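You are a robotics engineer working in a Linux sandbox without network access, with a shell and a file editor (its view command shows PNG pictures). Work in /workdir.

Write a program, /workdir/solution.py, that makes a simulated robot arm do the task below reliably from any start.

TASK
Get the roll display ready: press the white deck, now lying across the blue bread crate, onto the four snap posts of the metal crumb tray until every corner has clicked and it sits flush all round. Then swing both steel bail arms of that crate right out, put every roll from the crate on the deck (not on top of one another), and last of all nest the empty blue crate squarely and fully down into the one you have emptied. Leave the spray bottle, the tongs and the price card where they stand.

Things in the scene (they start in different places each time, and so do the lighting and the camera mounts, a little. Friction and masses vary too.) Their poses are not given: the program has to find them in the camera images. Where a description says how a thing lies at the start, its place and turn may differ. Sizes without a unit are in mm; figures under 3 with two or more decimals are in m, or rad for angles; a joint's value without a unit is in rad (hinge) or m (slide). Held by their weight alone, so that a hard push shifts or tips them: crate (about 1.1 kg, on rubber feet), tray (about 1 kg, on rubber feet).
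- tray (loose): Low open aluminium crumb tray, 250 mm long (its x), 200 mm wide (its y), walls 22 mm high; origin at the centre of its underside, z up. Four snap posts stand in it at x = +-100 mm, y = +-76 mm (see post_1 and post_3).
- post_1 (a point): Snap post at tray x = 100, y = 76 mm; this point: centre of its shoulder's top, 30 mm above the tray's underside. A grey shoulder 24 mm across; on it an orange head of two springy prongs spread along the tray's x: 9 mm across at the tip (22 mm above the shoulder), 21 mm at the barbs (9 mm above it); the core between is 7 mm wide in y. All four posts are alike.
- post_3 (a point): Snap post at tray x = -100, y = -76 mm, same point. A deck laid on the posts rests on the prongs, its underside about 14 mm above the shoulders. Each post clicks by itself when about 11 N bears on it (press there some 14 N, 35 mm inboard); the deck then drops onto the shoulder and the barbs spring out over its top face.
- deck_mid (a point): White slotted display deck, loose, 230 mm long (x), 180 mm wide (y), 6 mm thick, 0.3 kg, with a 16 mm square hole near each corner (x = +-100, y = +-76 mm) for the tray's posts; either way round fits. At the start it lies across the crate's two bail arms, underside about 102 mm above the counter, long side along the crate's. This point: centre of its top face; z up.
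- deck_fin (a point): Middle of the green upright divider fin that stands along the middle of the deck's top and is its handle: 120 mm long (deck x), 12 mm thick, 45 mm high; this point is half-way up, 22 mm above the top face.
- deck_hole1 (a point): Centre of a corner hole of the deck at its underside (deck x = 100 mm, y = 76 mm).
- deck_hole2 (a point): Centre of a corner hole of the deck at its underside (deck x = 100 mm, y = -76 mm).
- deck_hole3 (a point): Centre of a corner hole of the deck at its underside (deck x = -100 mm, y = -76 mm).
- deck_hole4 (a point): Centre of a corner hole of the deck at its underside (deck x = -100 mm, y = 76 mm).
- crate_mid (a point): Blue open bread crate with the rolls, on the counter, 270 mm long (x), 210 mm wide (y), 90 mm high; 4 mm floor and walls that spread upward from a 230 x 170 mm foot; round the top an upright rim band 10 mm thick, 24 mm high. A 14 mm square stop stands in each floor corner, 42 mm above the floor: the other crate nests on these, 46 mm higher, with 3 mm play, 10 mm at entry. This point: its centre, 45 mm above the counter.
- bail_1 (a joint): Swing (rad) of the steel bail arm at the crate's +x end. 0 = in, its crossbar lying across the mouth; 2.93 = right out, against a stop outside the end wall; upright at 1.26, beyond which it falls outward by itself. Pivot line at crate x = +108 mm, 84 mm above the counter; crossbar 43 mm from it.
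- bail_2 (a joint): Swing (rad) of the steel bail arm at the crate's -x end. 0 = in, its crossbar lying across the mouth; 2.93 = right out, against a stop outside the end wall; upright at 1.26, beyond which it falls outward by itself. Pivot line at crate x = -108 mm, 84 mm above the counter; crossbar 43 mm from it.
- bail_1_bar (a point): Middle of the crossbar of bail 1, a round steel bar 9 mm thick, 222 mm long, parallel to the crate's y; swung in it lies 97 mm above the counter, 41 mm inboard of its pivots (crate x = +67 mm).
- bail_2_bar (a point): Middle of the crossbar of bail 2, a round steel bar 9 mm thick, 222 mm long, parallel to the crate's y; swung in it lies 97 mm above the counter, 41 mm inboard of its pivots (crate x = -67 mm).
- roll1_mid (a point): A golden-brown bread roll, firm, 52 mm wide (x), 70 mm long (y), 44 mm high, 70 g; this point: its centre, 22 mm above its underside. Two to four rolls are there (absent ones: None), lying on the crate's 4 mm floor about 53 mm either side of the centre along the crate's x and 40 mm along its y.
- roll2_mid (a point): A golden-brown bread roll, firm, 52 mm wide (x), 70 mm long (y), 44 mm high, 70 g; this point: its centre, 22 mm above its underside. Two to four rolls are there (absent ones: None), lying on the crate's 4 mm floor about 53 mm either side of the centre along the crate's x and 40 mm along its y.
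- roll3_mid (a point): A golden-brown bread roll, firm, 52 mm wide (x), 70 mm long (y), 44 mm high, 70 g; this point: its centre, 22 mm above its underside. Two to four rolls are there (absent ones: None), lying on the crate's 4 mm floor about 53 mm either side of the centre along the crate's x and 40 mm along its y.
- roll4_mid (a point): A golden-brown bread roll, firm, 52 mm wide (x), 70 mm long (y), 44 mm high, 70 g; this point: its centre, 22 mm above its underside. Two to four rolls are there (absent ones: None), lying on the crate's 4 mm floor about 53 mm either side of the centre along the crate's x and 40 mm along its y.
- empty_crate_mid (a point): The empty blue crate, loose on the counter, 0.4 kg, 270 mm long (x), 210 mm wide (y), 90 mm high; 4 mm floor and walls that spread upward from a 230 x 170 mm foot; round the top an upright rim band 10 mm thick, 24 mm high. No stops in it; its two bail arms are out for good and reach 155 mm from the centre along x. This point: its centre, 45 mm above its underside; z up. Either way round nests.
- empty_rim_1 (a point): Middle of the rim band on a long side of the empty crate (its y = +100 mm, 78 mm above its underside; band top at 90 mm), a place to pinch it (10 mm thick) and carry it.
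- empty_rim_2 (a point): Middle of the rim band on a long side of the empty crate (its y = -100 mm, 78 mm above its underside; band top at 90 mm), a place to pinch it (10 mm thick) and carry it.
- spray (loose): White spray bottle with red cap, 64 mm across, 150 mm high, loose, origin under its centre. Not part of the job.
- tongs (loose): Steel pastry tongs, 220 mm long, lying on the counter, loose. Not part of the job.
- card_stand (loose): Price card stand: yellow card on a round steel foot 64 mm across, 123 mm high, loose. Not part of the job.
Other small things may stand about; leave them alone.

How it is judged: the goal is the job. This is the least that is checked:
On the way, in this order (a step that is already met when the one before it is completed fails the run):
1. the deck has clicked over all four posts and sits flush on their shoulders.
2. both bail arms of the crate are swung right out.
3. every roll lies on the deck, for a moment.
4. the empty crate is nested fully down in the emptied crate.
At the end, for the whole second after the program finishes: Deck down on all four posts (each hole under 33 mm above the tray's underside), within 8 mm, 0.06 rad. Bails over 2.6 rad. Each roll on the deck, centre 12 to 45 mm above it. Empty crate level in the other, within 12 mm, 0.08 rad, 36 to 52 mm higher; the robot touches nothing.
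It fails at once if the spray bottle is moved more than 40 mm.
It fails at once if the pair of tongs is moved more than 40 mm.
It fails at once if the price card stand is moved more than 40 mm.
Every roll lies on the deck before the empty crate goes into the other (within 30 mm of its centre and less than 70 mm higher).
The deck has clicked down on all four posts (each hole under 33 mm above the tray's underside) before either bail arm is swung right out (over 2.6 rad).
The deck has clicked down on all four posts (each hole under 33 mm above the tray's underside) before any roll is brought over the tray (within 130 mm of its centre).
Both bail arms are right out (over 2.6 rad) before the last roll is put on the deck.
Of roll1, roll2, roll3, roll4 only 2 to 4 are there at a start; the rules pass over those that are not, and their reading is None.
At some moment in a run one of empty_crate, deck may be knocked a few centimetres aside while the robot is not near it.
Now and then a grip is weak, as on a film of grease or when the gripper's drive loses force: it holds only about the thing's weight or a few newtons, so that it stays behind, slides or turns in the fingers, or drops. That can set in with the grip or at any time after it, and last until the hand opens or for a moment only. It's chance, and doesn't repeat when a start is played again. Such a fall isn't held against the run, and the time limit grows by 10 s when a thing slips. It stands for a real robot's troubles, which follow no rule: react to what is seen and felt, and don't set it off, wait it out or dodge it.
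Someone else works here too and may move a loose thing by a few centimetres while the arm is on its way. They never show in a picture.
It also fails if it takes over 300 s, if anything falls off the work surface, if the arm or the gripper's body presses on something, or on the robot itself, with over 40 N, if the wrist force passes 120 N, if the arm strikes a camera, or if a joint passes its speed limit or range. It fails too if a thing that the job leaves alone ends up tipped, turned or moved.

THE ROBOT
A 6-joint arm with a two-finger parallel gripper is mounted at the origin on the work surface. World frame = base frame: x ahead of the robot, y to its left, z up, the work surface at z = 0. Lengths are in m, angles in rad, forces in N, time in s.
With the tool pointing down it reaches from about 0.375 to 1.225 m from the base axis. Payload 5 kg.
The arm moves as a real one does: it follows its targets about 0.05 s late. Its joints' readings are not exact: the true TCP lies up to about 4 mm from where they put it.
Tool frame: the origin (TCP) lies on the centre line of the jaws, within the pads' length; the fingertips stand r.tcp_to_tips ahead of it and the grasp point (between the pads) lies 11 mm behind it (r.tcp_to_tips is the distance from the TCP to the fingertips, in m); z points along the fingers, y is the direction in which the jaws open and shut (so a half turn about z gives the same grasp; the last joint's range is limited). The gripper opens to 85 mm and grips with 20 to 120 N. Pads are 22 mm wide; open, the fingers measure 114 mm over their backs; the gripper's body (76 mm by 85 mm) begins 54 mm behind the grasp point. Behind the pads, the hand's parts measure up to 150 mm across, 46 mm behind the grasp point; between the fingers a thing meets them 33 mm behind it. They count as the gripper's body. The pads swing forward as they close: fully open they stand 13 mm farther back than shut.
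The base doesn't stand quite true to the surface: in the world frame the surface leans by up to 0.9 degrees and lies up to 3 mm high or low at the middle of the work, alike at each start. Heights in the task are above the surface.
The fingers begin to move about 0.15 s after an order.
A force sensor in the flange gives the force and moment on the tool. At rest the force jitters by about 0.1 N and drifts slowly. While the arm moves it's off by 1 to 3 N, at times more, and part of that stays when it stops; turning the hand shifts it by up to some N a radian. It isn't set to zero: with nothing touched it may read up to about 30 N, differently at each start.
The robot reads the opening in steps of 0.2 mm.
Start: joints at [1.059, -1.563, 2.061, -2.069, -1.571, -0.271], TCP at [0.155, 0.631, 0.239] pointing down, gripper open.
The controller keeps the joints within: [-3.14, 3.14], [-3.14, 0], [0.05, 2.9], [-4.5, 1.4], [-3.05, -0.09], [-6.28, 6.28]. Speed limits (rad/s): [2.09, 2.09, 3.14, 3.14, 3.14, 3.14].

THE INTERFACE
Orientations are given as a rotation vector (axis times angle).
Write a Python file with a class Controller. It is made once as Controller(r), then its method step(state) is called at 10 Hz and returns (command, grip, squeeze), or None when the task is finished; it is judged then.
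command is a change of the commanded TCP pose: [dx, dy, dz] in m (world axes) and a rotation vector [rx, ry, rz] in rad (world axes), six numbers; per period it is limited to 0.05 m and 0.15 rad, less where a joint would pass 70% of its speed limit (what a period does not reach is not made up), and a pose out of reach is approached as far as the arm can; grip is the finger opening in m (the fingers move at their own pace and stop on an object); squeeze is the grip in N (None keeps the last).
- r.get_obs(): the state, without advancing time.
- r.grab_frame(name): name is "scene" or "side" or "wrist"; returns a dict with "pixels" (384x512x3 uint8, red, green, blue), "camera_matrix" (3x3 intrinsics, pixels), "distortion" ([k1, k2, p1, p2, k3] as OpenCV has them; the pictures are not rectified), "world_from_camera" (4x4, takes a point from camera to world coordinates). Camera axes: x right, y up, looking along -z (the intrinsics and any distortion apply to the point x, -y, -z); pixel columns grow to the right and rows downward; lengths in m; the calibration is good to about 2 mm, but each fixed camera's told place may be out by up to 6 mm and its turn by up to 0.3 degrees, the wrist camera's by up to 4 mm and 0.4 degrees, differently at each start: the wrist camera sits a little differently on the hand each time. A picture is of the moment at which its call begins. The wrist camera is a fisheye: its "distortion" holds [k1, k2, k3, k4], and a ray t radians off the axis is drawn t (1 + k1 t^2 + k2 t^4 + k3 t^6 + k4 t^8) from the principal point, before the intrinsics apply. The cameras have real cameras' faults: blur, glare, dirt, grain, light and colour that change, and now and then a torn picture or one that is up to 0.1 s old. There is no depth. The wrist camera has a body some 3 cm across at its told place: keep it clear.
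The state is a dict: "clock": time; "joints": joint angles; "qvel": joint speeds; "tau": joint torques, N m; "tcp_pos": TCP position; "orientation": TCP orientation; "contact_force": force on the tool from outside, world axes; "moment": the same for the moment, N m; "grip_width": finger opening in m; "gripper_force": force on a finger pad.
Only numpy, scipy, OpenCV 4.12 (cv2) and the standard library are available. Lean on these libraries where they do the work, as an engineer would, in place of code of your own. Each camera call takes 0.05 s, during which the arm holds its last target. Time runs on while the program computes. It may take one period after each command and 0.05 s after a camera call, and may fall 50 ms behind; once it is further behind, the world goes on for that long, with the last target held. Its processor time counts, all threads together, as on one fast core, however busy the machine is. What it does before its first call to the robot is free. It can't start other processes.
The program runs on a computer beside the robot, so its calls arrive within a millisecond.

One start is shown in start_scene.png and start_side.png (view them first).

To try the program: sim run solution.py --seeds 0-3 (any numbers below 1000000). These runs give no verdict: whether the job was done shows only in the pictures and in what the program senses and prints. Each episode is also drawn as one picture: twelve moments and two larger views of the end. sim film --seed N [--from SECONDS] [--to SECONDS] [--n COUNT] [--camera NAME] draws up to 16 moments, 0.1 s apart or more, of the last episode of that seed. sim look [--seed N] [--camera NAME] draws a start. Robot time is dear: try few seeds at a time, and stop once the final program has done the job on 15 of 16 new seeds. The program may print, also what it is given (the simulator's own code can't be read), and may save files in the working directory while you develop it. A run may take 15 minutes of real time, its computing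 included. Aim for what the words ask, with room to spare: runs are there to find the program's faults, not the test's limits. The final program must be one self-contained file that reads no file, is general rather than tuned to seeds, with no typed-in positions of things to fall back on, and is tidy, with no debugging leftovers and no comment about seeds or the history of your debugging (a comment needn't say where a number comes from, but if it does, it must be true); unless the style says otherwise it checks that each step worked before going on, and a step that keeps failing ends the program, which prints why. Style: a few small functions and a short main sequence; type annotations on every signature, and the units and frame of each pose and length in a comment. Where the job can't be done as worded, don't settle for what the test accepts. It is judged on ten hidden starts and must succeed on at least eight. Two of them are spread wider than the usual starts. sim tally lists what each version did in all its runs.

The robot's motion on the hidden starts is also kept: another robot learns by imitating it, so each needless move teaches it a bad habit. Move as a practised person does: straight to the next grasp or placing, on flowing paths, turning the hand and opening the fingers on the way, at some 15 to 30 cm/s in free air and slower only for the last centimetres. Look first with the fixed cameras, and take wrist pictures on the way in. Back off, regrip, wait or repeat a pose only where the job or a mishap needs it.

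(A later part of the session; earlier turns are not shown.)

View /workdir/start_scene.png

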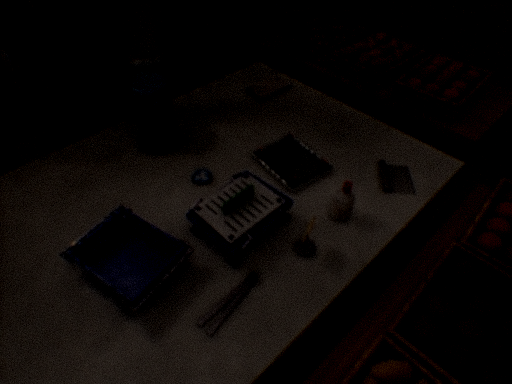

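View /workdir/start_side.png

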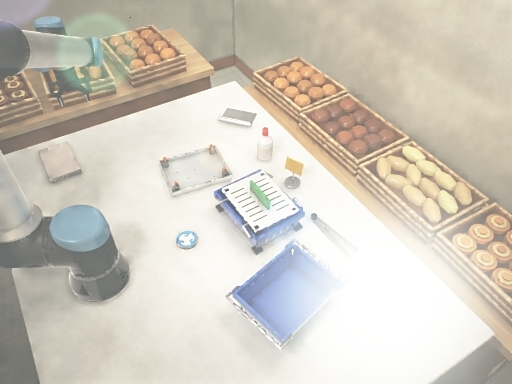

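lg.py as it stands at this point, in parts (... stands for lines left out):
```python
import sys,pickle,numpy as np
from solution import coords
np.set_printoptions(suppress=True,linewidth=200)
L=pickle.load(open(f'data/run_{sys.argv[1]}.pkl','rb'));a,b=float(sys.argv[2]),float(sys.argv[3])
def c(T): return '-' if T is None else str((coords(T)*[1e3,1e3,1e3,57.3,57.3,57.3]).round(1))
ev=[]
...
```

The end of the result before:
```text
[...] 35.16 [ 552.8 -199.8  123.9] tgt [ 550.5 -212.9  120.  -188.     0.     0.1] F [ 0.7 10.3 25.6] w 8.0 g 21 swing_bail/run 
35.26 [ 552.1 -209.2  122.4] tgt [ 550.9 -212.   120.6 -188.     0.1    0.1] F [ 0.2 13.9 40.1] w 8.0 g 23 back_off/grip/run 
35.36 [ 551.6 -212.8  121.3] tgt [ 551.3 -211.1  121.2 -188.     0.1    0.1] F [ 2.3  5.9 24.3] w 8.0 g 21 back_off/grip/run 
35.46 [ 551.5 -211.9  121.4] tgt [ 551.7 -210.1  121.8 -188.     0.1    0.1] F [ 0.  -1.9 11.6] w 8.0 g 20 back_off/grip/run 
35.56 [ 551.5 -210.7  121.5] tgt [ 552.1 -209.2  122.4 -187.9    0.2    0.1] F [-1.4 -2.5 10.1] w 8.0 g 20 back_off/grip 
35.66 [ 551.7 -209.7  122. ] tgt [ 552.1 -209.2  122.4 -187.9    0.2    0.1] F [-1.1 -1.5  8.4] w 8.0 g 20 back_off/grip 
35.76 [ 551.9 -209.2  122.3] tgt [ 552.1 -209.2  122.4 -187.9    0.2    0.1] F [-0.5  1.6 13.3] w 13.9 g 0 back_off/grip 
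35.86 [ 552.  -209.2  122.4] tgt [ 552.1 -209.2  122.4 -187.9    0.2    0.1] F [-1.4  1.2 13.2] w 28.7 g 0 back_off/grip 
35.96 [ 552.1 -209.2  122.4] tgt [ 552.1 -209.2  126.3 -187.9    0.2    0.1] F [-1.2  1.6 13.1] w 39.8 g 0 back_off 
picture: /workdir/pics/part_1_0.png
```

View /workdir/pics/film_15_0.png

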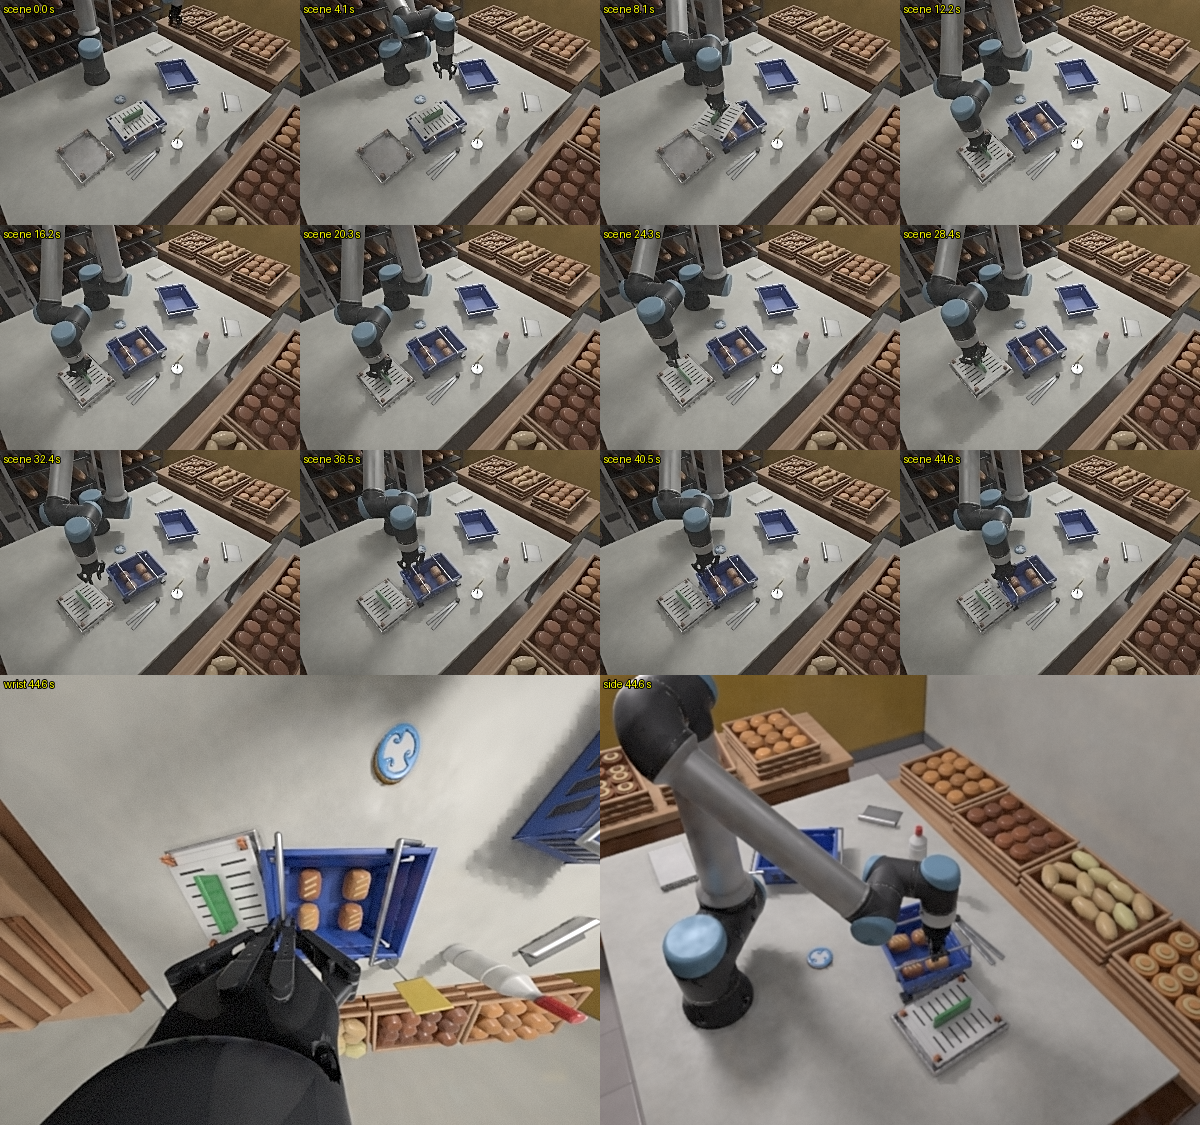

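```bash
cd /workdir; sim film --seed 0 --from 34.3 --to 36.5 --n 12 --camera wrist; python3 lg.py 3c49 32 46 o | cut -c1-150
```

View /workdir/pics/part_2_0.png

```text
picture: /workdir/pics/part_2_0.png
32.01    #62 crate single [566.8 -85.4  -1.   82.1  -0.    0.1] -> [566.7 -85.6  -0.8  82.2  -0.    0.1] sh 0.76 n 106 sure 0 odd 0 dt 0.140
32.26    #63 crate single [568.1 -82.3  -1.7  81.9   0.4  -0. ] -> [567.2 -85.   -1.1  82.1   0.1   0.1] sh 0.70 n 103 sure 1 odd 0 dt 0.156
32.51    #64 crate single [568.8 -83.6  -2.   81.6   0.4  -0.1] -> [568.2 -83.2  -2.4  81.9   0.3  -0. ] sh 0.86 n 107 sure 1 odd 0 dt 0.140
32.76    #65 crate single [568.3 -88.3   0.8  81.9   0.3  -0.1] -> [568.3 -83.6  -2.1  81.8   0.3  -0. ] sh 0.80 n 93 sure 1 odd 0 dt 0.144
33.01    #66 crate single [568.7 -88.3   0.8  82.    0.3  -0.2] -> [568.1 -84.7  -1.2  81.9   0.4  -0. ] sh 0.85 n 86 sure 1 odd 0 dt 0.088
33.16    #67 crate single [568.7 -88.1   1.1  82.1   0.3  -0.1] -> [567.8 -86.9   0.3  82.    0.2   0.1] sh 0.95 n 89 sure 1 odd 0 dt 0.088
33.41    #68 crate single [568.9 -88.    1.3  82.1   0.2  -0.2] -> [568.1 -87.8   1.   82.1   0.1  -0. ] sh 0.90 n 86 sure 1 odd 0 dt 0.136
36.86    #69 crate single [ 564.5 -123.7    1.    82.1    0.1   -0.1] -> [ 564.5 -123.7    1.    82.1    0.1   -0.1] sh 0.93 n 102 sure 0 odd 0 dt 0.1
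37.11    #70 crate single [ 564.9 -123.7    1.1   82.     0.2   -0.3] -> [ 564.7 -123.7    1.1   82.     0.1   -0.2] sh 0.93 n 99 sure 1 odd 0 dt 0.11
37.26    #71 crate single [ 565.1 -123.7    1.1   82.     0.1   -0.3] -> [ 564.8 -123.7    1.    82.     0.1   -0.2] sh 0.94 n 91 sure 1 odd 0 dt 0.08
37.51    #72 crate single [ 565.3 -123.6    1.2   82.     0.1   -0.4] -> [ 565.  -123.7    1.1   82.     0.    -0.3] sh 0.92 n 87 sure 1 odd 0 dt 0.09
40.86    #73 crate single [ 561.6 -148.1    0.9   82.     0.    -0.3] -> [ 561.6 -148.1    0.9   82.     0.    -0.3] sh 0.94 n 104 sure 0 odd 0 dt 0.0
41.11    #74 crate single [ 561.8 -148.2    0.9   82.     0.    -0.3] -> [ 561.7 -148.1    1.    82.     0.    -0.3] sh 0.93 n 99 sure 1 odd 0 dt 0.10
41.26    #75 crate single [ 562.  -148.2    1.    81.9    0.    -0.4] -> [ 561.8 -148.2    1.    81.9   -0.    -0.3] sh 0.91 n 91 sure 1 odd 0 dt 0.12
41.51    #76 crate single [ 562.1 -148.2    0.9   81.9   -0.1   -0.4] -> [ 561.9 -148.2    1.    81.9   -0.1   -0.4] sh 0.92 n 86 sure 1 odd 0 dt 0.12
```

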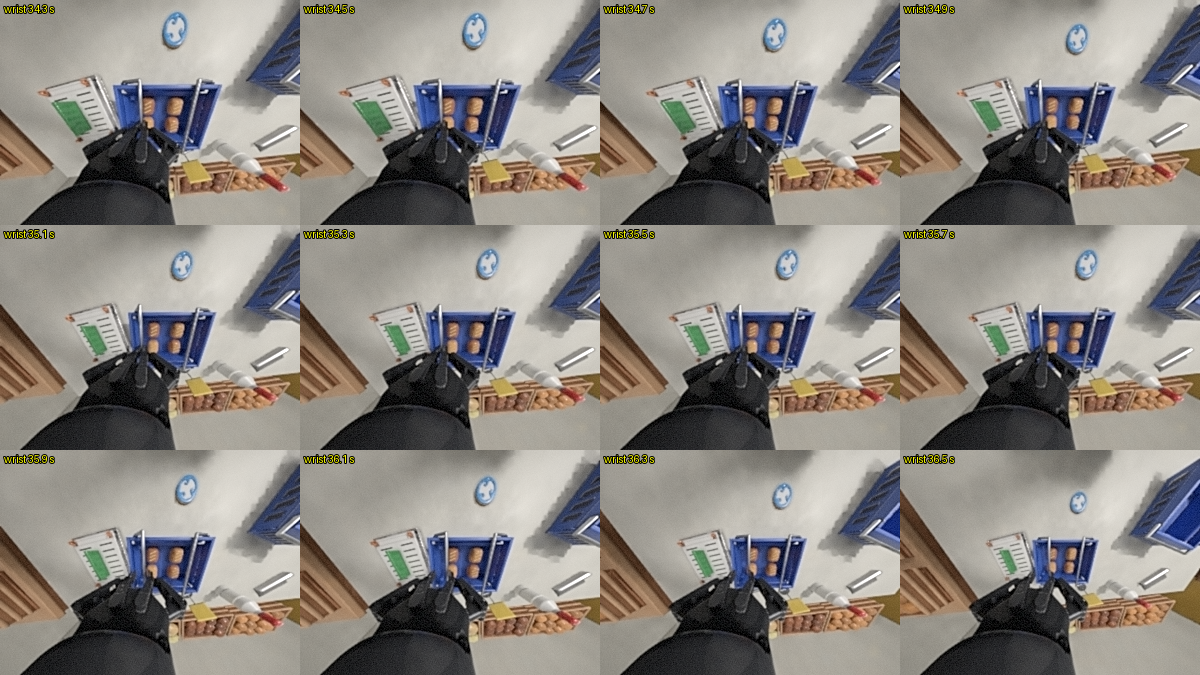

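```bash
cd /workdir; cat > dr.py <<'E'
import sys,pickle
from solution import *
from t3 import mk,show
from dev import grid
SH=dict(deck=SLOTS,tray=HEADS,crate=CRATE,roll=ROLL)
def view_of(L,o):
    v=mk([L['frames'][o['i']]],o['mount']); v.clear=np.unpackbits(o['clear']).reshape(384,512).astype(np.float32); return v
def draw(shape,view,T,size=500,txt=''):
    c=inv(view.camera)@T
    P,_=outline(shape,inv(c)[:3,3]); uv=view.project(apply(c,P))
    im=np.clip(view.image*220,0,255).astype(np.uint8); im[view.clear==0,0]=120
    m=(uv.min(0)+uv.max(0))/2; s=size/(np.ptp(uv,axis=0).max()*1.3+20)
    A=np.array([[s,0,size/2-s*m[0]],[0,s,size/2-s*m[1]]]); im=cv2.warpAffine(im,A,(size,size),flags=cv2.INTER_CUBIC)
    for q in uv*s+A[:,2]: cv2.circle(im,(int(q[0]),int(q[1])),1,(255,0,255),-1)
    cv2.putText(im,txt,(5,20),0,.6,(255,0,0),2)
    return im
if __name__=='__main__':
    L=pickle.load(open(f'data/run_{sys.argv[1]}.pkl','rb')); ids=list(map(int,sys.argv[2:]))
    grid([draw(SH[o['shape']],view_of(L,o),o['after'] if o['single'] is None else o['single'],txt=f"{o['i']} {o['share']:.2f}") for o in L['obs'] if o['i'] in ids],3,'a')
E
python3 dr.py 3c49 62 64 67
```

View /workdir/pics/a.png

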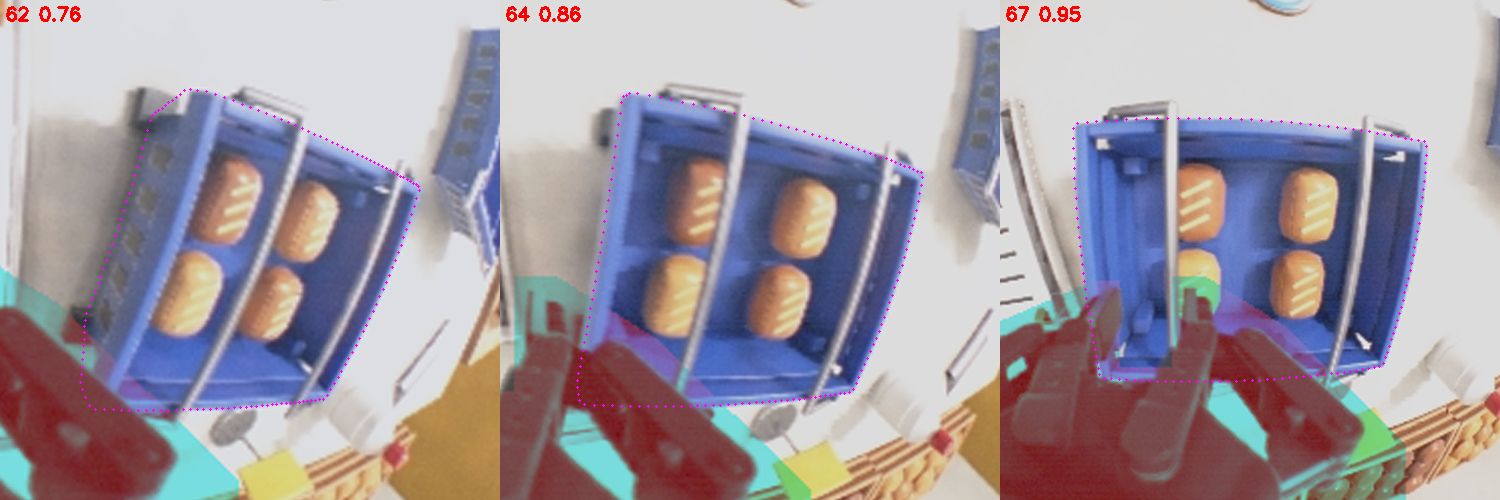

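```bash
cd /workdir; cat > t4.py <<'E'
from dr import *
import solution as S
L=pickle.load(open('data/run_3c49.pkl','rb'))
O=[o for o in L['obs'] if o['shape']=='crate' and o['i']<69]
T=O[-1]['single']@pose(z=.002)
ims=[]
for o in O[:5]:
    v=view_of(L,o); c=inv(v.camera)@T
    # profile down the near end wall, sampled on the nominal surface
    e=np.sign(inv(c)[0,3])
    z=np.linspace(-.02,.11,260); y=np.linspace(-.13,.13,520)
    Z,Y=np.meshgrid(z[::-1],y,indexing='ij'); X=e*np.interp(Z,[-.02,0,.066,.09,.11],[.115,.115,.135,.135,.135])
    px=v.project(apply(c,np.stack([X,Y,Z],-1))); im=np.clip(cv2.remap(v.image,px,None,cv2.INTER_CUBIC)*220,0,255).astype(np.uint8)
    for zz in(0,.066,.09): im[int((.11-zz)*2000),::4]=(255,0,0)
    ims.append(im)
grid(ims[:4],2,'a')
E
python3 t4.py
```

View /workdir/pics/a.png

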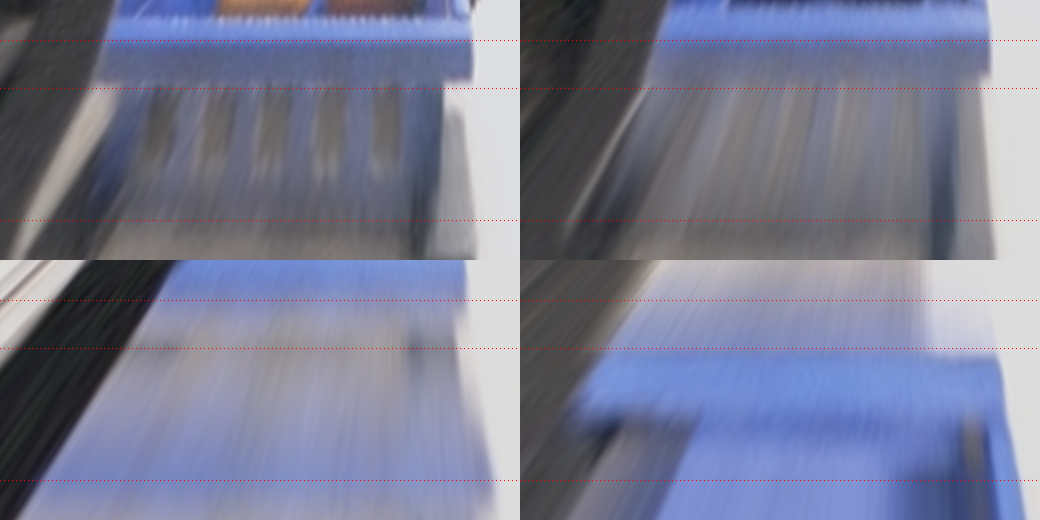

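```bash
cd /workdir; python3 lg.py 3c49 25.9 32 h s | awk '{print $1,$(NF-7),$(NF-6),$(NF-5),$(NF-4),$(NF-3),$(NF-2),$(NF-1),$NF}' | awk 'NR%4==0'; python3 lg.py 3c49 25.9 32 o | cut -c1-140; cat > t5.py <<'E'
from dr import *
import cProfile
L=pickle.load(open('data/run_3c49.pkl','rb'))
for o in L['obs'][:8]+L['obs'][20:24]:
    if o['shape']!='deck': continue
    v=view_of(L,o); sc=score_map(SLOTS,v,o['after'],.03,np.array([0.]))[0]
    print(o['i'],sc[12,[2,12,22]].round(2))
o=L['obs'][3]
def f():
    for _ in range(20): observe(Track(SLOTS,o['after']),mk([L['frames'][o['i']]]))
cProfile.run('f()','/tmp/p');import pstats;pstats.Stats('/tmp/p').sort_stats('cumtime').print_stats(16)
E
OMP_NUM_THREADS=1 python3 t5.py | cut -c1-130
```

```text
26.41 6.3 15.5] w 45.1 g 0 fit_deck/take_deck/reach/run -
26.81 6.7 14.2] w 45.1 g 0 fit_deck/take_deck/pinch/grip -
27.21 [ 0.1 -0.1 -13.2 -0. -0. -0. ]
27.71 fit_deck/carry_deck/move/run [ -1.4 -0.6 -14.8 -0. 1.1 -0.1]
28.21 fit_deck/carry_deck/move/run [ -1.5 -0.6 -14.9 0. 1.2 -0.1]
28.71 fit_deck/carry_deck/move/run [ -0.2 -0.2 -14.3 0.1 1.1 -0.1]
29.21 fit_deck/carry_deck/run [ -0.2 -0.1 -14.4 0.1 1.3 -0.1]
29.61 fit_deck/press [ -0.2 -0.1 -14.4 0.1 1.3 -0.1]
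30.01 fit_deck/press [ -0.2 -0.1 -14.4 0.1 1.3 -0.1]
30.41 fit_deck/press [ -0.2 -0.1 -14.4 0.1 1.3 -0.1]
30.81 2.7 22.9] w 11.1 g 74 fit_deck/release/grip -
31.21 0.5 13.7] w 35.1 g 0 seat_corners/move/run -
31.61 13. ] w 35.1 g 0 seat_corners/move/run -
26.18    #52 deck single [ 522.7 -390.9   38.  -175.6    0.2    0.2] -> [ 521.6 -390.5   40.  -175.7   -0.9    0.5] sh 1.00 n 135 sure 1 odd
26.18    #52 tray single [ 520.8 -388.9    1.6    4.3   -0.2    0.4] -> [ 519.4 -388.5    1.2    4.3   -0.1    0.3] sh 0.89 n 56 sure 1 odd 
31.71    #61 deck single [ 494.2 -392.6   38.7 -175.6   -0.2   -0. ] -> [ 494.2 -392.6   38.7 -175.6   -0.2   -0. ] sh 0.82 n 129 sure 0 odd
6 [0.34 0.37 0.33]
7 [0.31 0.33 0.29]
8 [0.3  0.33 0.29]
9 [-0.07 -0.09 -0.09]
10 [0.12 0.09 0.06]
11 [0.49 0.5  0.4 ]
25 [0.55 0.58 0.49]
26 [0.57 0.6  0.51]
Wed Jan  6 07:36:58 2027    /tmp/p

         293864 function calls in 3.307 seconds

   Ordered by: cumulative time
   List reduced from 203 to 16 due to restriction <16>

   ncalls  tottime  percall  cumtime  percall filename:lineno(function)
        1    0.000    0.000    3.307    3.307 {built-in method builtins.exec}
        1    0.000    0.000    3.307    3.307 <string>:1(<module>)
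        1    0.001    0.001    3.307    3.307 /workdir/t5.py:9(f)
       20    0.001    0.000    3.175    0.159 /workdir/solution.py:413(observe)
       20    0.000    0.000    2.326    0.116 /workdir/solution.py:257(search)
       20    0.009    0.000    2.313    0.116 /workdir/solution.py:234(score_map)
      220    1.969    0.009    1.969    0.009 {matchTemplate}
       20    0.002    0.000    0.738    0.037 /workdir/solution.py:392(measure)
       80    0.055    0.001    0.443    0.006 /workdir/solution.py:359(adjust)
       60    0.024    0.000    0.388    0.006 /workdir/solution.py:330(find_edges)
       60    0.066    0.001    0.262    0.004 /workdir/solution.py:310(outline)
      220    0.095    0.000    0.226    0.001 /workdir/solution.py:222(template)
      640    0.049    0.000    0.170    0.000 /workdir/solution.py:67(to_twist)
      340    0.012    0.000    0.134    0.000 /workdir/solution.py:350(misfit)
       20    0.001    0.000    0.131    0.007 /workdir/t3.py:4(mk)
       20    0.053    0.003    0.128    0.006 /workdir/solution.py:161(__init__)
```

```bash
cd /workdir; python3 - <<'E'
s=open('solution.py').read()
def rep(a,b):
    global s
    assert s.count(a)==1,(s.count(a),a)
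    s=s.replace(a,b)
def between(a,b,new):
    global s
    i=s.index(a); j=s.index(b,i) if b else len(s)
    s=s[:i]+new+s[j:]
rep("from scipy.spatial","from scipy import fft\nfrom scipy.spatial")
rep("is compared with\n","is compared with\n    faint: float = -1.0                 # m; below this height its outline is ill-defined\n    pitch: float = 0.0                  # m along x after which its pattern repeats\n")
rep("0, .0025, .009)","0, .0025, .009, pitch=.025)")
rep(".09, .004, .007, 25)",".09, .004, .007, halo=25, faint=.089)")
between("    return np.array([cv2.matchTemplate","def peaks","""    stack = np.array([template(shape, eye, turn, size) for turn in turns])
    padded, valid = (fft.next_fast_len(len(seen), real=True),) * 2, len(seen) - 2 * size
    spectrum = fft.rfft2(seen, padded) * fft.rfft2(stack, padded).conj()
    return fft.irfft2(spectrum, padded)[:, :valid, :valid]


""")
rep("    normals = unit(np.cross(tangents, edge)) / pixel\n","    normals = unit(np.cross(tangents, edge)) / pixel * np.where(points[:, 2:] < shape.faint, 0.25, 1)\n")
between("def measure(","def agree",'''def measure(shape: Shape, view: View, guess: Array, play: tuple[float, float],
            reaches: Sequence[int] = (5, 3, 2)) -> Sighting | None:
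    """Fit the shape to one picture, starting at `guess`; None if it is not there."""
    def support(frame: Array) -> int:
        edges, looked_for = find_edges(shape, view, frame, 2)
        return 2 * len(edges.points) - looked_for

    trial, mount = Track(shape, guess, play), inv(view.told) @ view.camera
    for reach in reaches:
        if shape.pitch and reach == reaches[-1]:  # only the pattern's ends tell one slot from the next
            trial.frame = max((trial.frame @ pose(x=i * shape.pitch) for i in (0, 1, -1)), key=support)
        sighting, in_sight = find_edges(shape, view, trial.frame, reach)
        if len(sighting.points) < 24:
            return None
        trial.sightings = [sighting]
        adjust([trial], mount, tolerance=0.3 * reach)
    errors = misfit(sighting, trial.frame, mount)[0]
    sighting.frame = trial.frame
    sighting.share = float(np.sum(np.abs(errors - np.median(errors)) < 1) / in_sight)
    return sighting if sighting.share > 0.6 else None


''')
rep("""    guess = search(track.shape, view, track.frame, 0.08, turns)[0][1]
    sighting = measure(track.shape, view, guess, (0.008, track.play[1]))
""","""    matches = search(track.shape, view, track.frame, 0.08, turns, count=3)
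    guess = max(matches, key=lambda match: match[0] * (1 - 5 * apart(match[1], track.frame)))[1]
    sighting = measure(track.shape, view, guess, track.play)
""")
between("def search_fallen","def colour_at",'''def search_fallen(shape: Shape, view: View, near: Array, heights: Sequence[float],
                  other: Array) -> Array | None:
    """Pose of a thing that fell close to `near`, to one of `heights` (m) and perhaps aslant.

    A match at the pose `other` is some other thing that looks the same.
    """
    x, y, _, yaw = coords(near)[:4]
    fits = []
    for slant in (0, 0.25, 0.5):
        tilts = {(0, slant), (0, -slant), (slant, 0), (-slant, 0)}
        found = [match for z, tilt in product(heights, tilts) for match in
                 search(shape, view, pose(x, y, z, yaw, *tilt), 0.16, np.linspace(-.8, .8, 17), 2)]
        for _, guess in sorted(found, key=lambda match: -match[0])[:6]:
            fit = measure(shape, view, guess, (0.03, 0.3), (8, 6, 4, 3, 2))
            if fit and norm((fit.frame - other)[:3, 3]) > 0.025:
                fits.append(fit)
        if any(fit.share > 0.85 for fit in fits):
            break
    return max(fits, key=lambda fit: fit.share ** 3 * len(fit.points)).frame if fits else None


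''')
between("def bar_at","def bail_is_in",'''def bar_at(end: int, swing: float) -> Array:
    """Pose of a bail's crossbar in the crate frame; `end` is the sign of its x."""
    angle = swing + np.arctan2(0.013, 0.041)
    return pose(end * (0.108 - 0.043 * np.cos(angle)), 0, 0.084 + 0.043 * np.sin(angle))


''')
between("    def route(","    def add(",'''    def route(self, goal: Array, start: Array | None = None) -> tuple[float, Array]:
        """The wrist's effort (rad) and the change of coords() to `goal` from the plan's end."""
        start = self.target + self.plan.sum(axis=0) if start is None else start
        change = coords(goal) - start
        yaws = (change[3] + np.pi) % (2 * np.pi) - np.pi + 2 * np.pi * np.arange(-1, 2)
        swing = np.arctan2(goal[1, 3], goal[0, 3]) - np.arctan2(self.target[1], self.target[0])
        wrist = self.state["joints"][5] + swing - (start[3] - self.target[3]) - yaws
        efforts = np.abs(yaws) + 0.15 * np.abs(wrist) + 8 * np.maximum(np.abs(wrist) - 5.3, 0)
        change[3] = yaws[efforts.argmin()]
        return float(efforts.min()), change

    def effort(self, *goals: Array) -> float:
        """The wrist's effort (rad) for going to these hand poses in turn."""
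        total, start = 0.0, self.target + self.plan.sum(axis=0)
        for goal in goals:
            effort, change = self.route(goal, start)
            total, start = total + effort, start + change
        return total

''')
between("    def halt(","    def steer",'''    def halt(self) -> None:
        """Drop the plan and stay where the hand is, which also takes off any pressure."""
        self.plan = self.plan[:0]
        self.stroke(self.hand, FAST, ramp=1)

    def run(self, until: int = 0, *watchers: Callable[[], None]) -> Steps:
        """Follow the plan until `until` periods of it are left, calling `watchers` every period."""
        limit = max(BUMP, norm(self.force) + 15)
        while len(self.plan) > until:
            yield
            if norm(self.force) > limit:
                raise Mishap("the hand ran into something")
            for watcher in watchers:
                watcher()

    def move(self, goal: Array, speed: float = FAST, *watchers: Callable[[], None]) -> Steps:
        """Head for `goal`; returns as the hand starts to slow down, so the next stroke blends in."""
        self.stroke(goal, speed)
        yield from self.run(RAMP - 1, *watchers)

    def trace(self, path: Sequence[Array], *watchers: Callable[[], None]) -> Steps:
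        """Pass through one hand pose of `path` per period; they share the hand's orientation."""
        shifts = np.diff([frame[:3, 3] for frame in path], axis=0)
        self.add(np.pad(shifts, ((0, 0), (0, 3))))
        yield from self.run(2, *watchers)

''')
between("    def grip(",None,'''    def grip(self, opening: float, squeeze: float | None = None) -> Steps:
        """Set the fingers going and wait until they are there or have stopped."""
        self.opening, self.squeeze = opening, squeeze or self.squeeze
        for period in range(20):
            before = self.width
            yield
            stopped = period >= 2 and abs(self.width - before) < 0.0005
            if stopped or abs(self.width - opening) < 0.004:
                return

    def press(self, limit: float, depth: float, speed: float) -> Steps:
        """Go down until `limit` N push back, `depth` m at most, giving way to sideways forces."""
        floor = self.hand[2, 3] - depth
        while self.force[2] < limit and self.hand[2, 3] > floor:
            side = self.force[:2] * max(0, 1 - 4 / (norm(self.force[:2]) + 1e-6))
            drop = speed * PERIOD * np.clip(1.3 - self.force[2] / limit, 0.3, 1)
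            self.add(np.r_[np.clip(side / 30000, -0.001, 0.001), -drop, 0, 0, 0][None])
            yield


# ---------------------------------------------------------------- the job

class Job:
    """What is known of the scene, and the steps of the task."""

    def __init__(self, arm: Arm) -> None:
        self.arm = arm
        views = [arm.look(camera, frames=3) for camera in ("side", "scene")]
        deck = search_counter([FIN], views, DECK_ON_CRATE, [])
        empty = search_counter([CRATE], views, 0, [deck])
        tray = search_counter([HEADS, SHOULDERS], views, 0, [deck, empty])
        self.deck, self.tray = Track(SLOTS, deck, (0.008, 0.03)), Track(HEADS, tray, (0.006, 0.01))
        self.crate, self.empty = Track(CRATE, at_height(deck, 0)), Track(CRATE, empty)
        self.held: Track | None = None  # what is in the fingers; its pose is in the hand frame
        self.held_width = 0.0           # m between the pads when it was gripped
        self.lost: Array | None = None  # last pose of a thing that has to be looked for
        self.waiting: list[Array] = []  # poses of the rolls still to be moved
        self.laid: list[Array] = []     # poses of the rolls on the deck, deck frame

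    def run(self) -> Steps:
        yield from self.attempt("fit the deck", self.fit_deck)
        self.crate, self.empty = self.standing(self.crate), self.standing(self.empty)
        for end in sorted((1, -1), key=lambda e: apart(self.crate.frame @ bar_at(e, 0), self.arm.goal)):
            yield from self.attempt("swing a bail out", self.swing_bail, end)
        while self.waiting or not (yield from self.attempt("check the crate", self.crate_is_empty)):
            yield from self.attempt("move a roll", self.move_roll)
        yield from self.attempt("nest the empty crate", self.nest_crate)

    def attempt(self, name: str, step: Callable[..., Steps], *args: Any) -> Steps:
        """Run a step, again after a mishap; a step that keeps failing ends the program."""
        for _ in range(TRIES):
            try:
                return (yield from step(*args))
            except Mishap as mishap:
                print(f"{self.arm.state['clock']:.1f} s, trying to {name}: {mishap}")
                yield from self.back_off()
        raise Mishap(f"could not {name} in {TRIES} tries")

    def back_off(self) -> Steps:
        """Rise clear of everything, opening the fingers first unless they hold something."""
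        arm = self.arm
        arm.halt()
        if self.held is None:
            yield from arm.grip(float(np.clip(arm.width + 0.012, 0.035, 0.085)))
        arm.stroke(at_height(arm.goal, max(arm.goal[2, 3], 0.2)), EASY)
        while len(arm.plan) >= RAMP:
            yield

    # -------- looking

    def on_counter(self, frame: Array, height: float = 0.0) -> Array:
        """The pose set level, `height` m above the counter, whose plane the tray gives."""
        x, y, _, yaw = coords(inv(self.tray.frame) @ frame)[:4]
        return self.tray.frame @ pose(x, y, height, yaw)

    def standing(self, crate: Track) -> Track:
        """A fresh track of a crate that stands on the counter."""
        return Track(CRATE, self.on_counter(crate.frame), (0.003, 0.005))

    def look(self) -> View:
        """A wrist picture. It updates the pose of what is held, and masks that and the laid rolls."""
        view, held = self.arm.look(), self.held
        for roll in self.laid:
            view.hide(self.deck.frame @ roll, BULK[id(ROLL)])
        if held and held.shape is not ROLL:
            sighting = measure(held.shape, view, view.hand @ held.frame, (0.01, 0.15), (8, 5, 3, 2))
            held.misses = 0 if sighting else held.misses + 1
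            if sighting:
                held.frame = inv(view.hand) @ sighting.frame
        if held:
            view.hide(view.hand @ held.frame, BULK[id(held.shape)])
        return view

    def confirm(self, track: Track) -> Steps:
        """Look until two pictures agree on where the thing is."""
        for _ in range(8):
            observe(track, self.look())
            if track.sure:
                return
            yield
        self.lost = track.frame
        raise Mishap("it is not to be seen where it should be")

    def watch(self, see: Callable[[View], None], goal: Callable[[], Array] | None = None,
              within: float = 1.0) -> Callable[[], None]:
        """A watcher that, in a stroke's last `within` m, looks every other period and steers."""
        due = 0.0

        def watcher() -> None:
            nonlocal due
            if self.arm.state["clock"] >= due and apart(self.arm.hand, self.arm.goal) < within:
                due = self.arm.state["clock"] + 2 * PERIOD
                see(self.look())
                if goal:
                    self.arm.steer(goal())
        return watcher

    def viewpoints(self) -> Generator[Array, None, None]:
        """Hand poses from which to look for the thing that was lost."""
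        over = pose(*self.lost[:2, 3], 0.28, coords(self.arm.goal)[3])
        for x, y in ((-0.07, 0), (-0.02, 0.08), (-0.14, -0.08)):
            yield over @ pose(x, y)

    def find_again(self, shape: Shape, heights: Sequence[float]) -> Steps:
        """Returns a fresh track of the lost deck or crate."""
        for viewpoint in self.viewpoints():
            yield from self.arm.move(viewpoint)
            yield from self.arm.run()
            frame = search_fallen(shape, self.look(), self.lost, heights, self.crate.frame)
            if frame is not None:
                self.lost = None
                return Track(shape, frame, (0.01, 0.05))
        raise Mishap("it cannot be found again")

    # -------- reaching, holding and carrying

    def reach(self, track: Track, grasp: Callable[[], Array], opening: float, standoff: float,
              also: Track | None = None) -> Steps:
        """Bring the open hand to `grasp` by way of a point `standoff` m back along the fingers."""
        arm = self.arm

        def see(view: View) -> None:
            observe(track, view)
            if also and apart(view.hand, track.frame) < 0.06:
                observe(also, view)

        def hover() -> Array:
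            return grasp() @ pose(z=standoff)
        arm.opening = opening
        yield from arm.move(hover(), FAST, self.watch(see, hover, 0.22))
        while True:  # the thing may be moved until the last moment
            yield
            yield from self.confirm(track)
            arm.steer(hover())
            if apart(arm.hand, arm.goal) < 0.025:
                break
        arm.tare()
        arm.stroke(grasp(), EASY)
        yield from arm.run(RAMP + 1)
        see(self.look())
        arm.steer(grasp())
        yield from arm.run(1)

    def pinch(self, track: Track, thickness: float, squeeze: float) -> Steps:
        """Close the fingers on a part of the thing that is `thickness` m thick."""
        arm = self.arm
        yield from arm.grip(0.0, squeeze)
        if not 0.6 * thickness < arm.width < 1.3 * thickness + 0.003:
            self.lost = track.frame
            raise Mishap(f"the fingers closed to {arm.width * 1000:.0f} mm")
        self.held, self.held_width = Track(track.shape, inv(arm.hand) @ track.frame), arm.width

    def check_hold(self) -> None:
        if self.arm.width < 0.6 * self.held_width:
            self.lost, self.held = self.arm.hand @ self.held.frame, None
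            raise Mishap("it slipped out of the fingers")

    def hand_for(self, frame: Array) -> Array:
        """The hand pose that puts the thing in the fingers at `frame`."""
        return frame @ inv(self.held.frame)

    def carry(self, place: Callable[[], Array], speed: float, to: Track | None = None) -> Steps:
        """Take the thing in the fingers towards `place`, following it and the track `to`."""
        def goal() -> Array:
            return self.hand_for(place())

        def see(view: View) -> None:
            if to and apart(view.hand @ self.held.frame, to.frame) > 0.09:
                observe(to, view)
        yield from self.arm.move(goal(), speed, self.check_hold, self.watch(see, goal))

    def lift(self, height: float, speed: float, to: Track) -> Steps:
        """Raise the thing in the fingers to world height `height` m, looking ahead at `to`."""
        arm = self.arm
        rise = max(height - (arm.goal @ self.held.frame)[2, 3], 0)
        yield from arm.move(raised(arm.goal, rise), speed, self.check_hold,
                            self.watch(lambda view: observe(to, view)))

    def set_down(self, limit: float, depth: float, speed: float) -> Steps:
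        """Finish the plan, then lower what is held until it is felt to touch; returns its pose."""
        yield from self.arm.run(0, self.check_hold)
        self.arm.tare()
        yield from self.arm.press(limit, depth, speed)
        self.check_hold()
        return self.arm.hand @ self.held.frame

    def release(self, opening: float, rise: float) -> Steps:
        self.held = None
        self.arm.halt()
        yield from self.arm.grip(opening)
        yield from self.arm.move(raised(self.arm.goal, rise))

    # -------- the deck

    def fit_deck(self) -> Steps:
        if self.lost is not None:
            self.deck = yield from self.find_again(SLOTS, (0.108, 0.055, 0.08, 0.03, 0.006))
        if self.held:
            yield from self.carry(lambda: self.on_counter(self.crate.frame, OVER_ALL) @ pose(
                yaw=coords(inv(self.crate.frame) @ self.arm.goal @ self.held.frame)[3]), FAST)
            self.tray = Track(HEADS, self.tray.frame, self.tray.play)
        elif not self.deck_on_posts():
            yield from self.take_deck()
        if self.held:
            yield from self.bring_deck()
            yield from self.snap_deck()
        yield from self.seat_corners()

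    def deck_on_posts(self) -> bool:
        x, y, z, yaw = coords(inv(self.tray.frame) @ self.deck.frame)[:4]
        return np.hypot(x, y) < 0.007 and abs(np.sin(yaw)) < 0.04 and z < POST_TIPS - 0.004

    def take_deck(self) -> Steps:
        """Grip the fin with the camera facing the tray, which is then in sight while lifting."""
        towards = (self.tray.frame - self.deck.frame)[:3, 3]
        offset = max(both_ways(pose(z=0.013)), key=lambda o: (self.deck.frame @ o)[:3, 0] @ towards)
        yield from self.reach(self.deck, lambda: self.deck.frame @ offset, 0.045, 0.11, self.tray)
        yield from self.pinch(self.deck, 0.012, 70)
        yield from self.lift(OVER_ALL + 0.015, EASY, self.tray)

    def bring_deck(self) -> Steps:
        """Carry the deck to just above the posts, measuring both and the camera's mount."""
        arm = self.arm

        def cost(turn: Array) -> float:  # the deck hides less on the side where the camera sits
            hand = self.hand_for(self.tray.frame @ turn)
            return arm.effort(hand) + 0.5 * np.sign(hand[:3, 1] @ (hand - arm.hand)[:3, 3])
        turn = min(both_ways(pose()), key=cost)
        yield from self.carry(lambda: self.tray.frame @ turn @ pose(z=OVER_ALL), FAST, self.tray)
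        if not self.tray.sightings:
            raise Mishap("the tray's posts were not seen")
        arm.mount = adjust([self.deck, self.tray], arm.mount, free_mount=True)
        yield from self.carry(lambda: self.tray.frame @ turn @ pose(z=POST_TIPS + 0.007), FAST)

    def snap_deck(self) -> Steps:
        """Lower the deck onto the prongs, then push with more force than all four take."""
        arm = self.arm
        deck = yield from self.set_down(18, 0.04, 0.025)
        print("contact", coords(inv(self.tray.frame) @ deck).round(4), arm.force.round(1))
        if (inv(self.tray.frame) @ deck)[2, 3] > POST_TIPS - 0.005:
            raise Mishap("the deck sits on the posts' tips")
        yield from arm.press(55, 0.025, 0.015)
        print("pressed", coords(inv(self.tray.frame) @ arm.hand @ self.held.frame).round(4), arm.force.round(1))
        self.deck = Track(SLOTS, arm.hand @ self.held.frame, (0.01, 0.05))
        yield from self.release(0.04, 0.125)

    def seat_corners(self) -> Steps:
        """See that every corner is down, and press with shut fingers beside any that is not."""
        arm = self.arm
        for _ in range(6):
            yield from self.confirm(self.deck)
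            if not self.deck_on_posts():
                raise Mishap("the deck is not on the posts")
            in_tray = inv(self.tray.frame) @ self.deck.frame
            print("seated", coords(in_tray).round(4))
            height, x, y = max(((in_tray @ pose(*corner))[2, 3], *corner) for corner in CORNERS)
            if height < DECK_ON_TRAY + 0.0045:
                return
            spot = self.deck.frame @ pose(0.76 * x, 0.68 * y, 0.016)
            spot = pose(*spot[:3, 3], coords(arm.goal)[3])
            arm.opening = 0.0
            yield from arm.move(raised(spot, 0.09))
            yield from arm.move(spot, EASY)
            yield from arm.run()
            arm.tare()
            yield from arm.press(24, 0.035, 0.02)
            self.deck = Track(SLOTS, self.deck.frame, self.deck.play)
            yield from self.release(0.0, 0.13)
        raise Mishap("a corner will not click")

    # -------- the bails

    def swing_bail(self, end: int) -> Steps:
        """Sweep the bar up and over with one slanted pad; a pinched bar would drag the crate."""
        arm, opening = self.arm, 0.04
        self.crate, self.lost = self.standing(self.crate), None
        pad = pose(pitch=-end * 0.3) @ pose(end * (opening / 2 - 0.0045), 0, -0.008, np.pi / 2)
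        pad = min(both_ways(pad), key=lambda p: arm.effort(self.crate.frame @ p))

        def hand_at(swing: float) -> Array:  # the pad rises faster than the bar, so friction helps
            bar = bar_at(end, swing)
            return self.crate.frame @ raised(bar, 0.25 * (bar - bar_at(end, 0))[2, 3]) @ pad
        yield from self.reach(self.crate, lambda: hand_at(-0.3), opening, 0.085)
        yield from arm.trace([hand_at(0.75 - 1.05 * np.cos(t)) for t in np.linspace(0, np.pi, 12)])
        yield from arm.move(raised(arm.goal, 0.045))
        yield
        view = self.look()
        observe(self.crate, view)
        if bail_is_in(view, self.crate.frame, end):
            raise Mishap("the bail is still in")
        self.waiting = self.rolls_in_crate(view)

    # -------- the rolls

    def rolls_in_crate(self, view: View) -> list[Array]:
        return find_rolls(view, self.crate.frame @ pose(z=CRATE_FLOOR + ROLL_HALF), 0.1)

    def crate_is_empty(self) -> Steps:
        """Look into the crate while passing over it on the way to the empty one."""
        grasp = self.empty.frame @ self.rim_grasp()[0]
        self.crate = self.standing(self.crate)
        yield from self.arm.move(pose(*self.crate.frame[:2, 3], 0.2, coords(grasp)[3]), FAST,
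                                 self.watch(lambda view: observe(self.crate, view), within=0.16))
        view = self.look()
        observe(self.crate, view)
        if not self.crate.sure:
            yield from self.confirm(self.crate)
        self.waiting = self.rolls_in_crate(view)
        return not self.waiting

    def move_roll(self) -> Steps:
        if self.lost is not None:
            yield from self.find_roll()
        if self.held is None and self.waiting:
            yield from self.take_roll()
        if self.held:
            yield from self.lay_roll()

    def find_roll(self) -> Steps:
        """Look for the lost roll. It waits again, unless it has come to lie on the deck."""
        for viewpoint in self.viewpoints():
            yield from self.arm.move(viewpoint)
            yield from self.arm.run()
            view = self.look()
            observe(self.deck, view)
            on_deck = [inv(self.deck.frame) @ roll for roll in
                       find_rolls(view, self.deck.frame @ pose(z=ROLL_HALF), 0.14)]
            on_deck = [roll for roll in on_deck if np.all(np.abs(roll[:2, 3]) < (0.105, 0.08))
                       and all(apart(roll, other) > 0.04 for other in self.laid)]
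            elsewhere = [roll for around in (self.lost, self.crate.frame) for roll in
                         find_rolls(view, self.on_counter(around, ROLL_HALF + 0.002), 0.22)]
            elsewhere = [roll for i, roll in enumerate(elsewhere) if all(
                apart(roll, other) > 0.045 for other in elsewhere[:i] +
                [self.deck.frame @ spot for spot in self.laid + on_deck])]
            if on_deck or len(elsewhere) > len(self.waiting):
                self.laid, self.waiting, self.lost = self.laid + on_deck, elsewhere, None
                return
        raise Mishap("a roll is missing")

    def roll_grasp(self, roll: Array) -> Array:
        """Hand pose on a roll: jaws across it, leaning so that the knuckles clear the crate's rim."""
        inside = inv(self.crate.frame) @ roll
        tilt = 0.0
        if np.all(np.abs(inside[:2, 3]) < MOUTH):
            jaws = inside[:2, 0] + 1e-9
            room = {side: np.min((MOUTH * np.sign(side * jaws) - inside[:2, 3]) / (side * jaws))
                    for side in (1, -1)}
            side = min(room, key=room.get)
            tilt = -side * np.clip((0.085 - room[side]) / 0.07, 0, 0.45)
        return roll @ pose(pitch=tilt) @ pose(z=-0.004, yaw=np.pi / 2)

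    def take_roll(self) -> Steps:
        arm = self.arm
        self.waiting.sort(key=lambda roll: apart(roll, arm.goal))
        roll = Track(ROLL, self.waiting.pop(0), (0.002, 0.01))
        self.lost = roll.frame
        turn = min(both_ways(pose()), key=lambda t: arm.effort(self.roll_grasp(roll.frame) @ t))
        yield from self.reach(roll, lambda: self.roll_grasp(roll.frame) @ turn, 0.072, 0.13)
        yield from self.pinch(roll, 0.052, 25)
        self.lost = None
        self.waiting = [other for other in self.waiting if apart(other, roll.frame) > 0.03]
        yield from arm.move(arm.goal @ pose(z=0.13), FAST, self.check_hold)

    def free_spot(self) -> Array:
        """Where the next roll goes, deck frame: across the deck, beside the fin, far side first."""
        def merit(spot: Array) -> float:
            room = min([apart(spot, roll) for roll in self.laid] + [0.08])
            return room - abs(abs(spot[0, 3]) - 0.044) / 4 + apart(self.deck.frame @ spot, self.crate.frame) / 100
        return max((pose(x, y, ROLL_HALF) for x in (-.07, -.044, 0, .044, .07) for y in (.049, -.049)), key=merit)

    def lay_roll(self) -> Steps:
        arm = self.arm
        self.deck = Track(SLOTS, self.on_counter(self.deck.frame, DECK_ON_TRAY), (0.002, 0.004))
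        spot = min(both_ways(self.free_spot()), key=lambda s: arm.effort(self.hand_for(self.deck.frame @ s)))

        def above(height: float) -> Array:
            return self.hand_for(self.deck.frame @ raised(spot, height))
        yield from arm.move(above(0.095), FAST, self.check_hold, self.watch(
            lambda view: observe(self.deck, view), lambda: above(0.095), 0.2))
        if not self.deck.sure:
            yield from self.confirm(self.deck)
            arm.steer(above(0.095))
        yield from arm.move(above(0.005), EASY, self.check_hold)
        resting = yield from self.set_down(2.5, 0.008, 0.025)
        print("roll down", coords(inv(self.deck.frame) @ resting).round(3), arm.force.round(1), arm.width)
        yield from self.release(arm.width + 0.016, 0.115)
        roll = Track(ROLL, self.deck.frame @ spot)
        observe(roll, self.look())
        if not roll.sightings or apart(roll.frame, resting) > 0.02:
            self.lost = resting
            raise Mishap("the roll is not where it was laid")
        self.laid.append(inv(self.deck.frame) @ roll.frame)
        print("laid", coords(self.laid[-1]).round(3))

    # -------- the empty crate

    def rim_grasp(self) -> tuple[Array, Array]:
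        """The hand on the empty crate's rim (its frame), and that crate nested (other's frame)."""
        def cost(grasp: Array, seat: Array) -> float:
            start, end = self.empty.frame @ grasp, self.crate.frame @ seat @ grasp
            backwards = end[:3, 0] @ (end - start)[:3, 3] < 0   # the camera would not see ahead
            far_side = norm(end[:2, 3]) > norm(self.crate.frame[:2, 3])  # where other things stand
            cramped = min(norm(start[:2, 3]), norm(end[:2, 3])) < 0.385
            turn = norm(to_twist(inv(start) @ end)[3:])
            return self.arm.effort(start, end) + turn + backwards + 3 * far_side + 9 * cramped
        grasps = [grasp for y in (0.1, -0.1) for grasp in both_ways(pose(0, y, 0.076))]
        return min(product(grasps, both_ways(pose(z=NESTED))), key=lambda choice: cost(*choice))

    def is_nested(self) -> bool:
        offset = inv(self.crate.frame) @ self.empty.frame
        x, y, z, yaw = coords(offset)[:4]
        print("nested?", coords(offset).round(4))
        return np.hypot(x, y) < 0.01 and abs(z - NESTED) < 0.008 and max(abs(np.sin(yaw)), lean(offset)) < 0.05

    def nest_crate(self) -> Steps:
        arm = self.arm
        if self.lost is not None:
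            self.empty = yield from self.find_again(CRATE, (0, NESTED, 0.08, 0.025))
        if self.held is None and not self.is_nested():
            grasp = self.rim_grasp()[0]
            yield from self.reach(self.empty, lambda: self.empty.frame @ grasp, 0.04, 0.12)
            yield from self.pinch(self.empty, 0.010, 100)
        if self.held:
            yield from self.lift(OVER_ALL + 0.01, FAST, self.crate)
            seat = min(both_ways(pose()), key=lambda s: arm.effort(self.hand_for(self.crate.frame @ s)) +
                       3 * norm(self.hand_for(self.crate.frame @ s)[:2, 3]) / 0.2)
            for height, speed in ((OVER_ALL, FAST), (0.1, FAST), (NESTED + 0.01, EASY)):
                yield from self.carry(lambda: self.crate.frame @ seat @ pose(z=height), speed, self.crate)
            resting = yield from self.set_down(7, 0.025, 0.025)
            print("crate down", coords(inv(self.crate.frame) @ resting).round(4), arm.force.round(1))
            self.empty = Track(CRATE, resting, (0.01, 0.05))
            yield from self.release(0.03, 0.1)
        yield from arm.run()
        yield from self.confirm(self.empty)
        if not self.is_nested():
            raise Mishap("the crate is not squarely down")


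class Controller:
    def __init__(self, r: Any) -> None:
        self.arm = Arm(r)
        self.job = Job(self.arm)
        self.steps = self.job.run()

    def step(self, state: dict) -> tuple[Array, float, float] | None:
        self.arm.state = state
        try:
            next(self.steps)
        except StopIteration:
            return None
        except Mishap as mishap:
            print(f"Stopping: {mishap}")
            return None
        return self.arm.command(), self.arm.opening, self.arm.squeeze
''')
rep("PLATE = rectangle(.12, .095, 0)  # m, deck frame: what the deck hides, with a margin\n","""BULK = {id(SLOTS): rectangle(.12, .095, 0), id(ROLL): rectangle(.031, .039, .008),
        id(CRATE): np.r_[rectangle(.16, .12, .09), rectangle(.12, .09, 0)]}  # m, what each hides
""")
rep("CORNERS = list","MOUTH = np.array([0.125, 0.095])            # m, half sizes inside a crate's rim\nCORNERS = list")
open('solution.py','w').write(s)
E
OMP_NUM_THREADS=1 python3 t3.py | head -5;  time ./go.sh 0
```

```text
0 [629. -28. 108.] [84.  0.  0.] [419. 300.   0.] [30.  0.  0.] [ 521. -343.    0.] [-6.  0.  0.] 1.49
1 [556. -94. 108.] [84.  0.  0.] [413. 410.   0.] [-30.   0.   0.] [ 511. -389.    0.] [6. 0. 0.] 1.17
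2 [528. -88. 108.] [-90.   0.   0.] [408. 397.   0.] [-66.   0.   0.] [ 458. -360.    0.] [0. 0. 0.] 0.53
3 [574. -84. 108.] [84.  0.  0.] [532. 420.   0.] [24.  0.  0.] [ 479. -346.    0.] [-6.  0.  0.] 1.31
4 [552.  83. 108.] [84.  0.  0.] [509. 477.   0.] [36.  0.  0.] [ 465. -291.    0.] [-6.  0.  0.] 0.82
seed 0: ran (47.38 s, 0.72 s of it while the program computed)
  peaks (forces smoothed over 0.04 s; joint_speed as a share of its limit): {'wrist_N': 53.72, 'joint_speed': 0.54}
  printed:
    contact [-2.0000e-04 -4.0000e-04  4.4400e-02  3.1415e+00 -1.0000e-04  1.0000e-03] [-6.2  3.3 23. ]
    pressed [ 2.0000e-04 -1.6000e-03  3.3300e-02 -3.1414e+00  2.7000e-03  4.7000e-03] [-7.7  9.9 55.9]
    seated [-2.0000e-04 -1.6000e-03  3.9100e-02  3.1404e+00 -7.0600e-02  6.0000e-04]
    seated [-5.0000e-04 -2.2000e-03  3.4800e-02 -3.1327e+00 -2.8000e-03  2.8000e-03]
    roll down [ 4.400e-02  5.000e-02  2.400e-02 -3.142e+00 -1.000e-03 -2.000e-03] [-2.3  4.7 33. ] 0.05576
    laid [ 0.043  0.051  0.022  3.122 -0.     0.   ]
    35.0 s, trying to move a roll: the hand ran into something
    37.3 s, trying to move a roll: it is not to be seen where it should be
    40.4 s, trying to move a roll: a roll is missing
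    43.2 s, trying to move a roll: a roll is missing
    45.9 s, trying to move a roll: a roll is missing
    Stopping: could not move a roll in 5 tries
    log 3c49 mount [-1.42 -1.65  0.86 -0.06  0.07  0.15]
seed 0 drawn, picture: /workdir/pics/film_16_0.png
1 run

real	3m2.393s
user	0m0.053s
sys	0m0.016s
```

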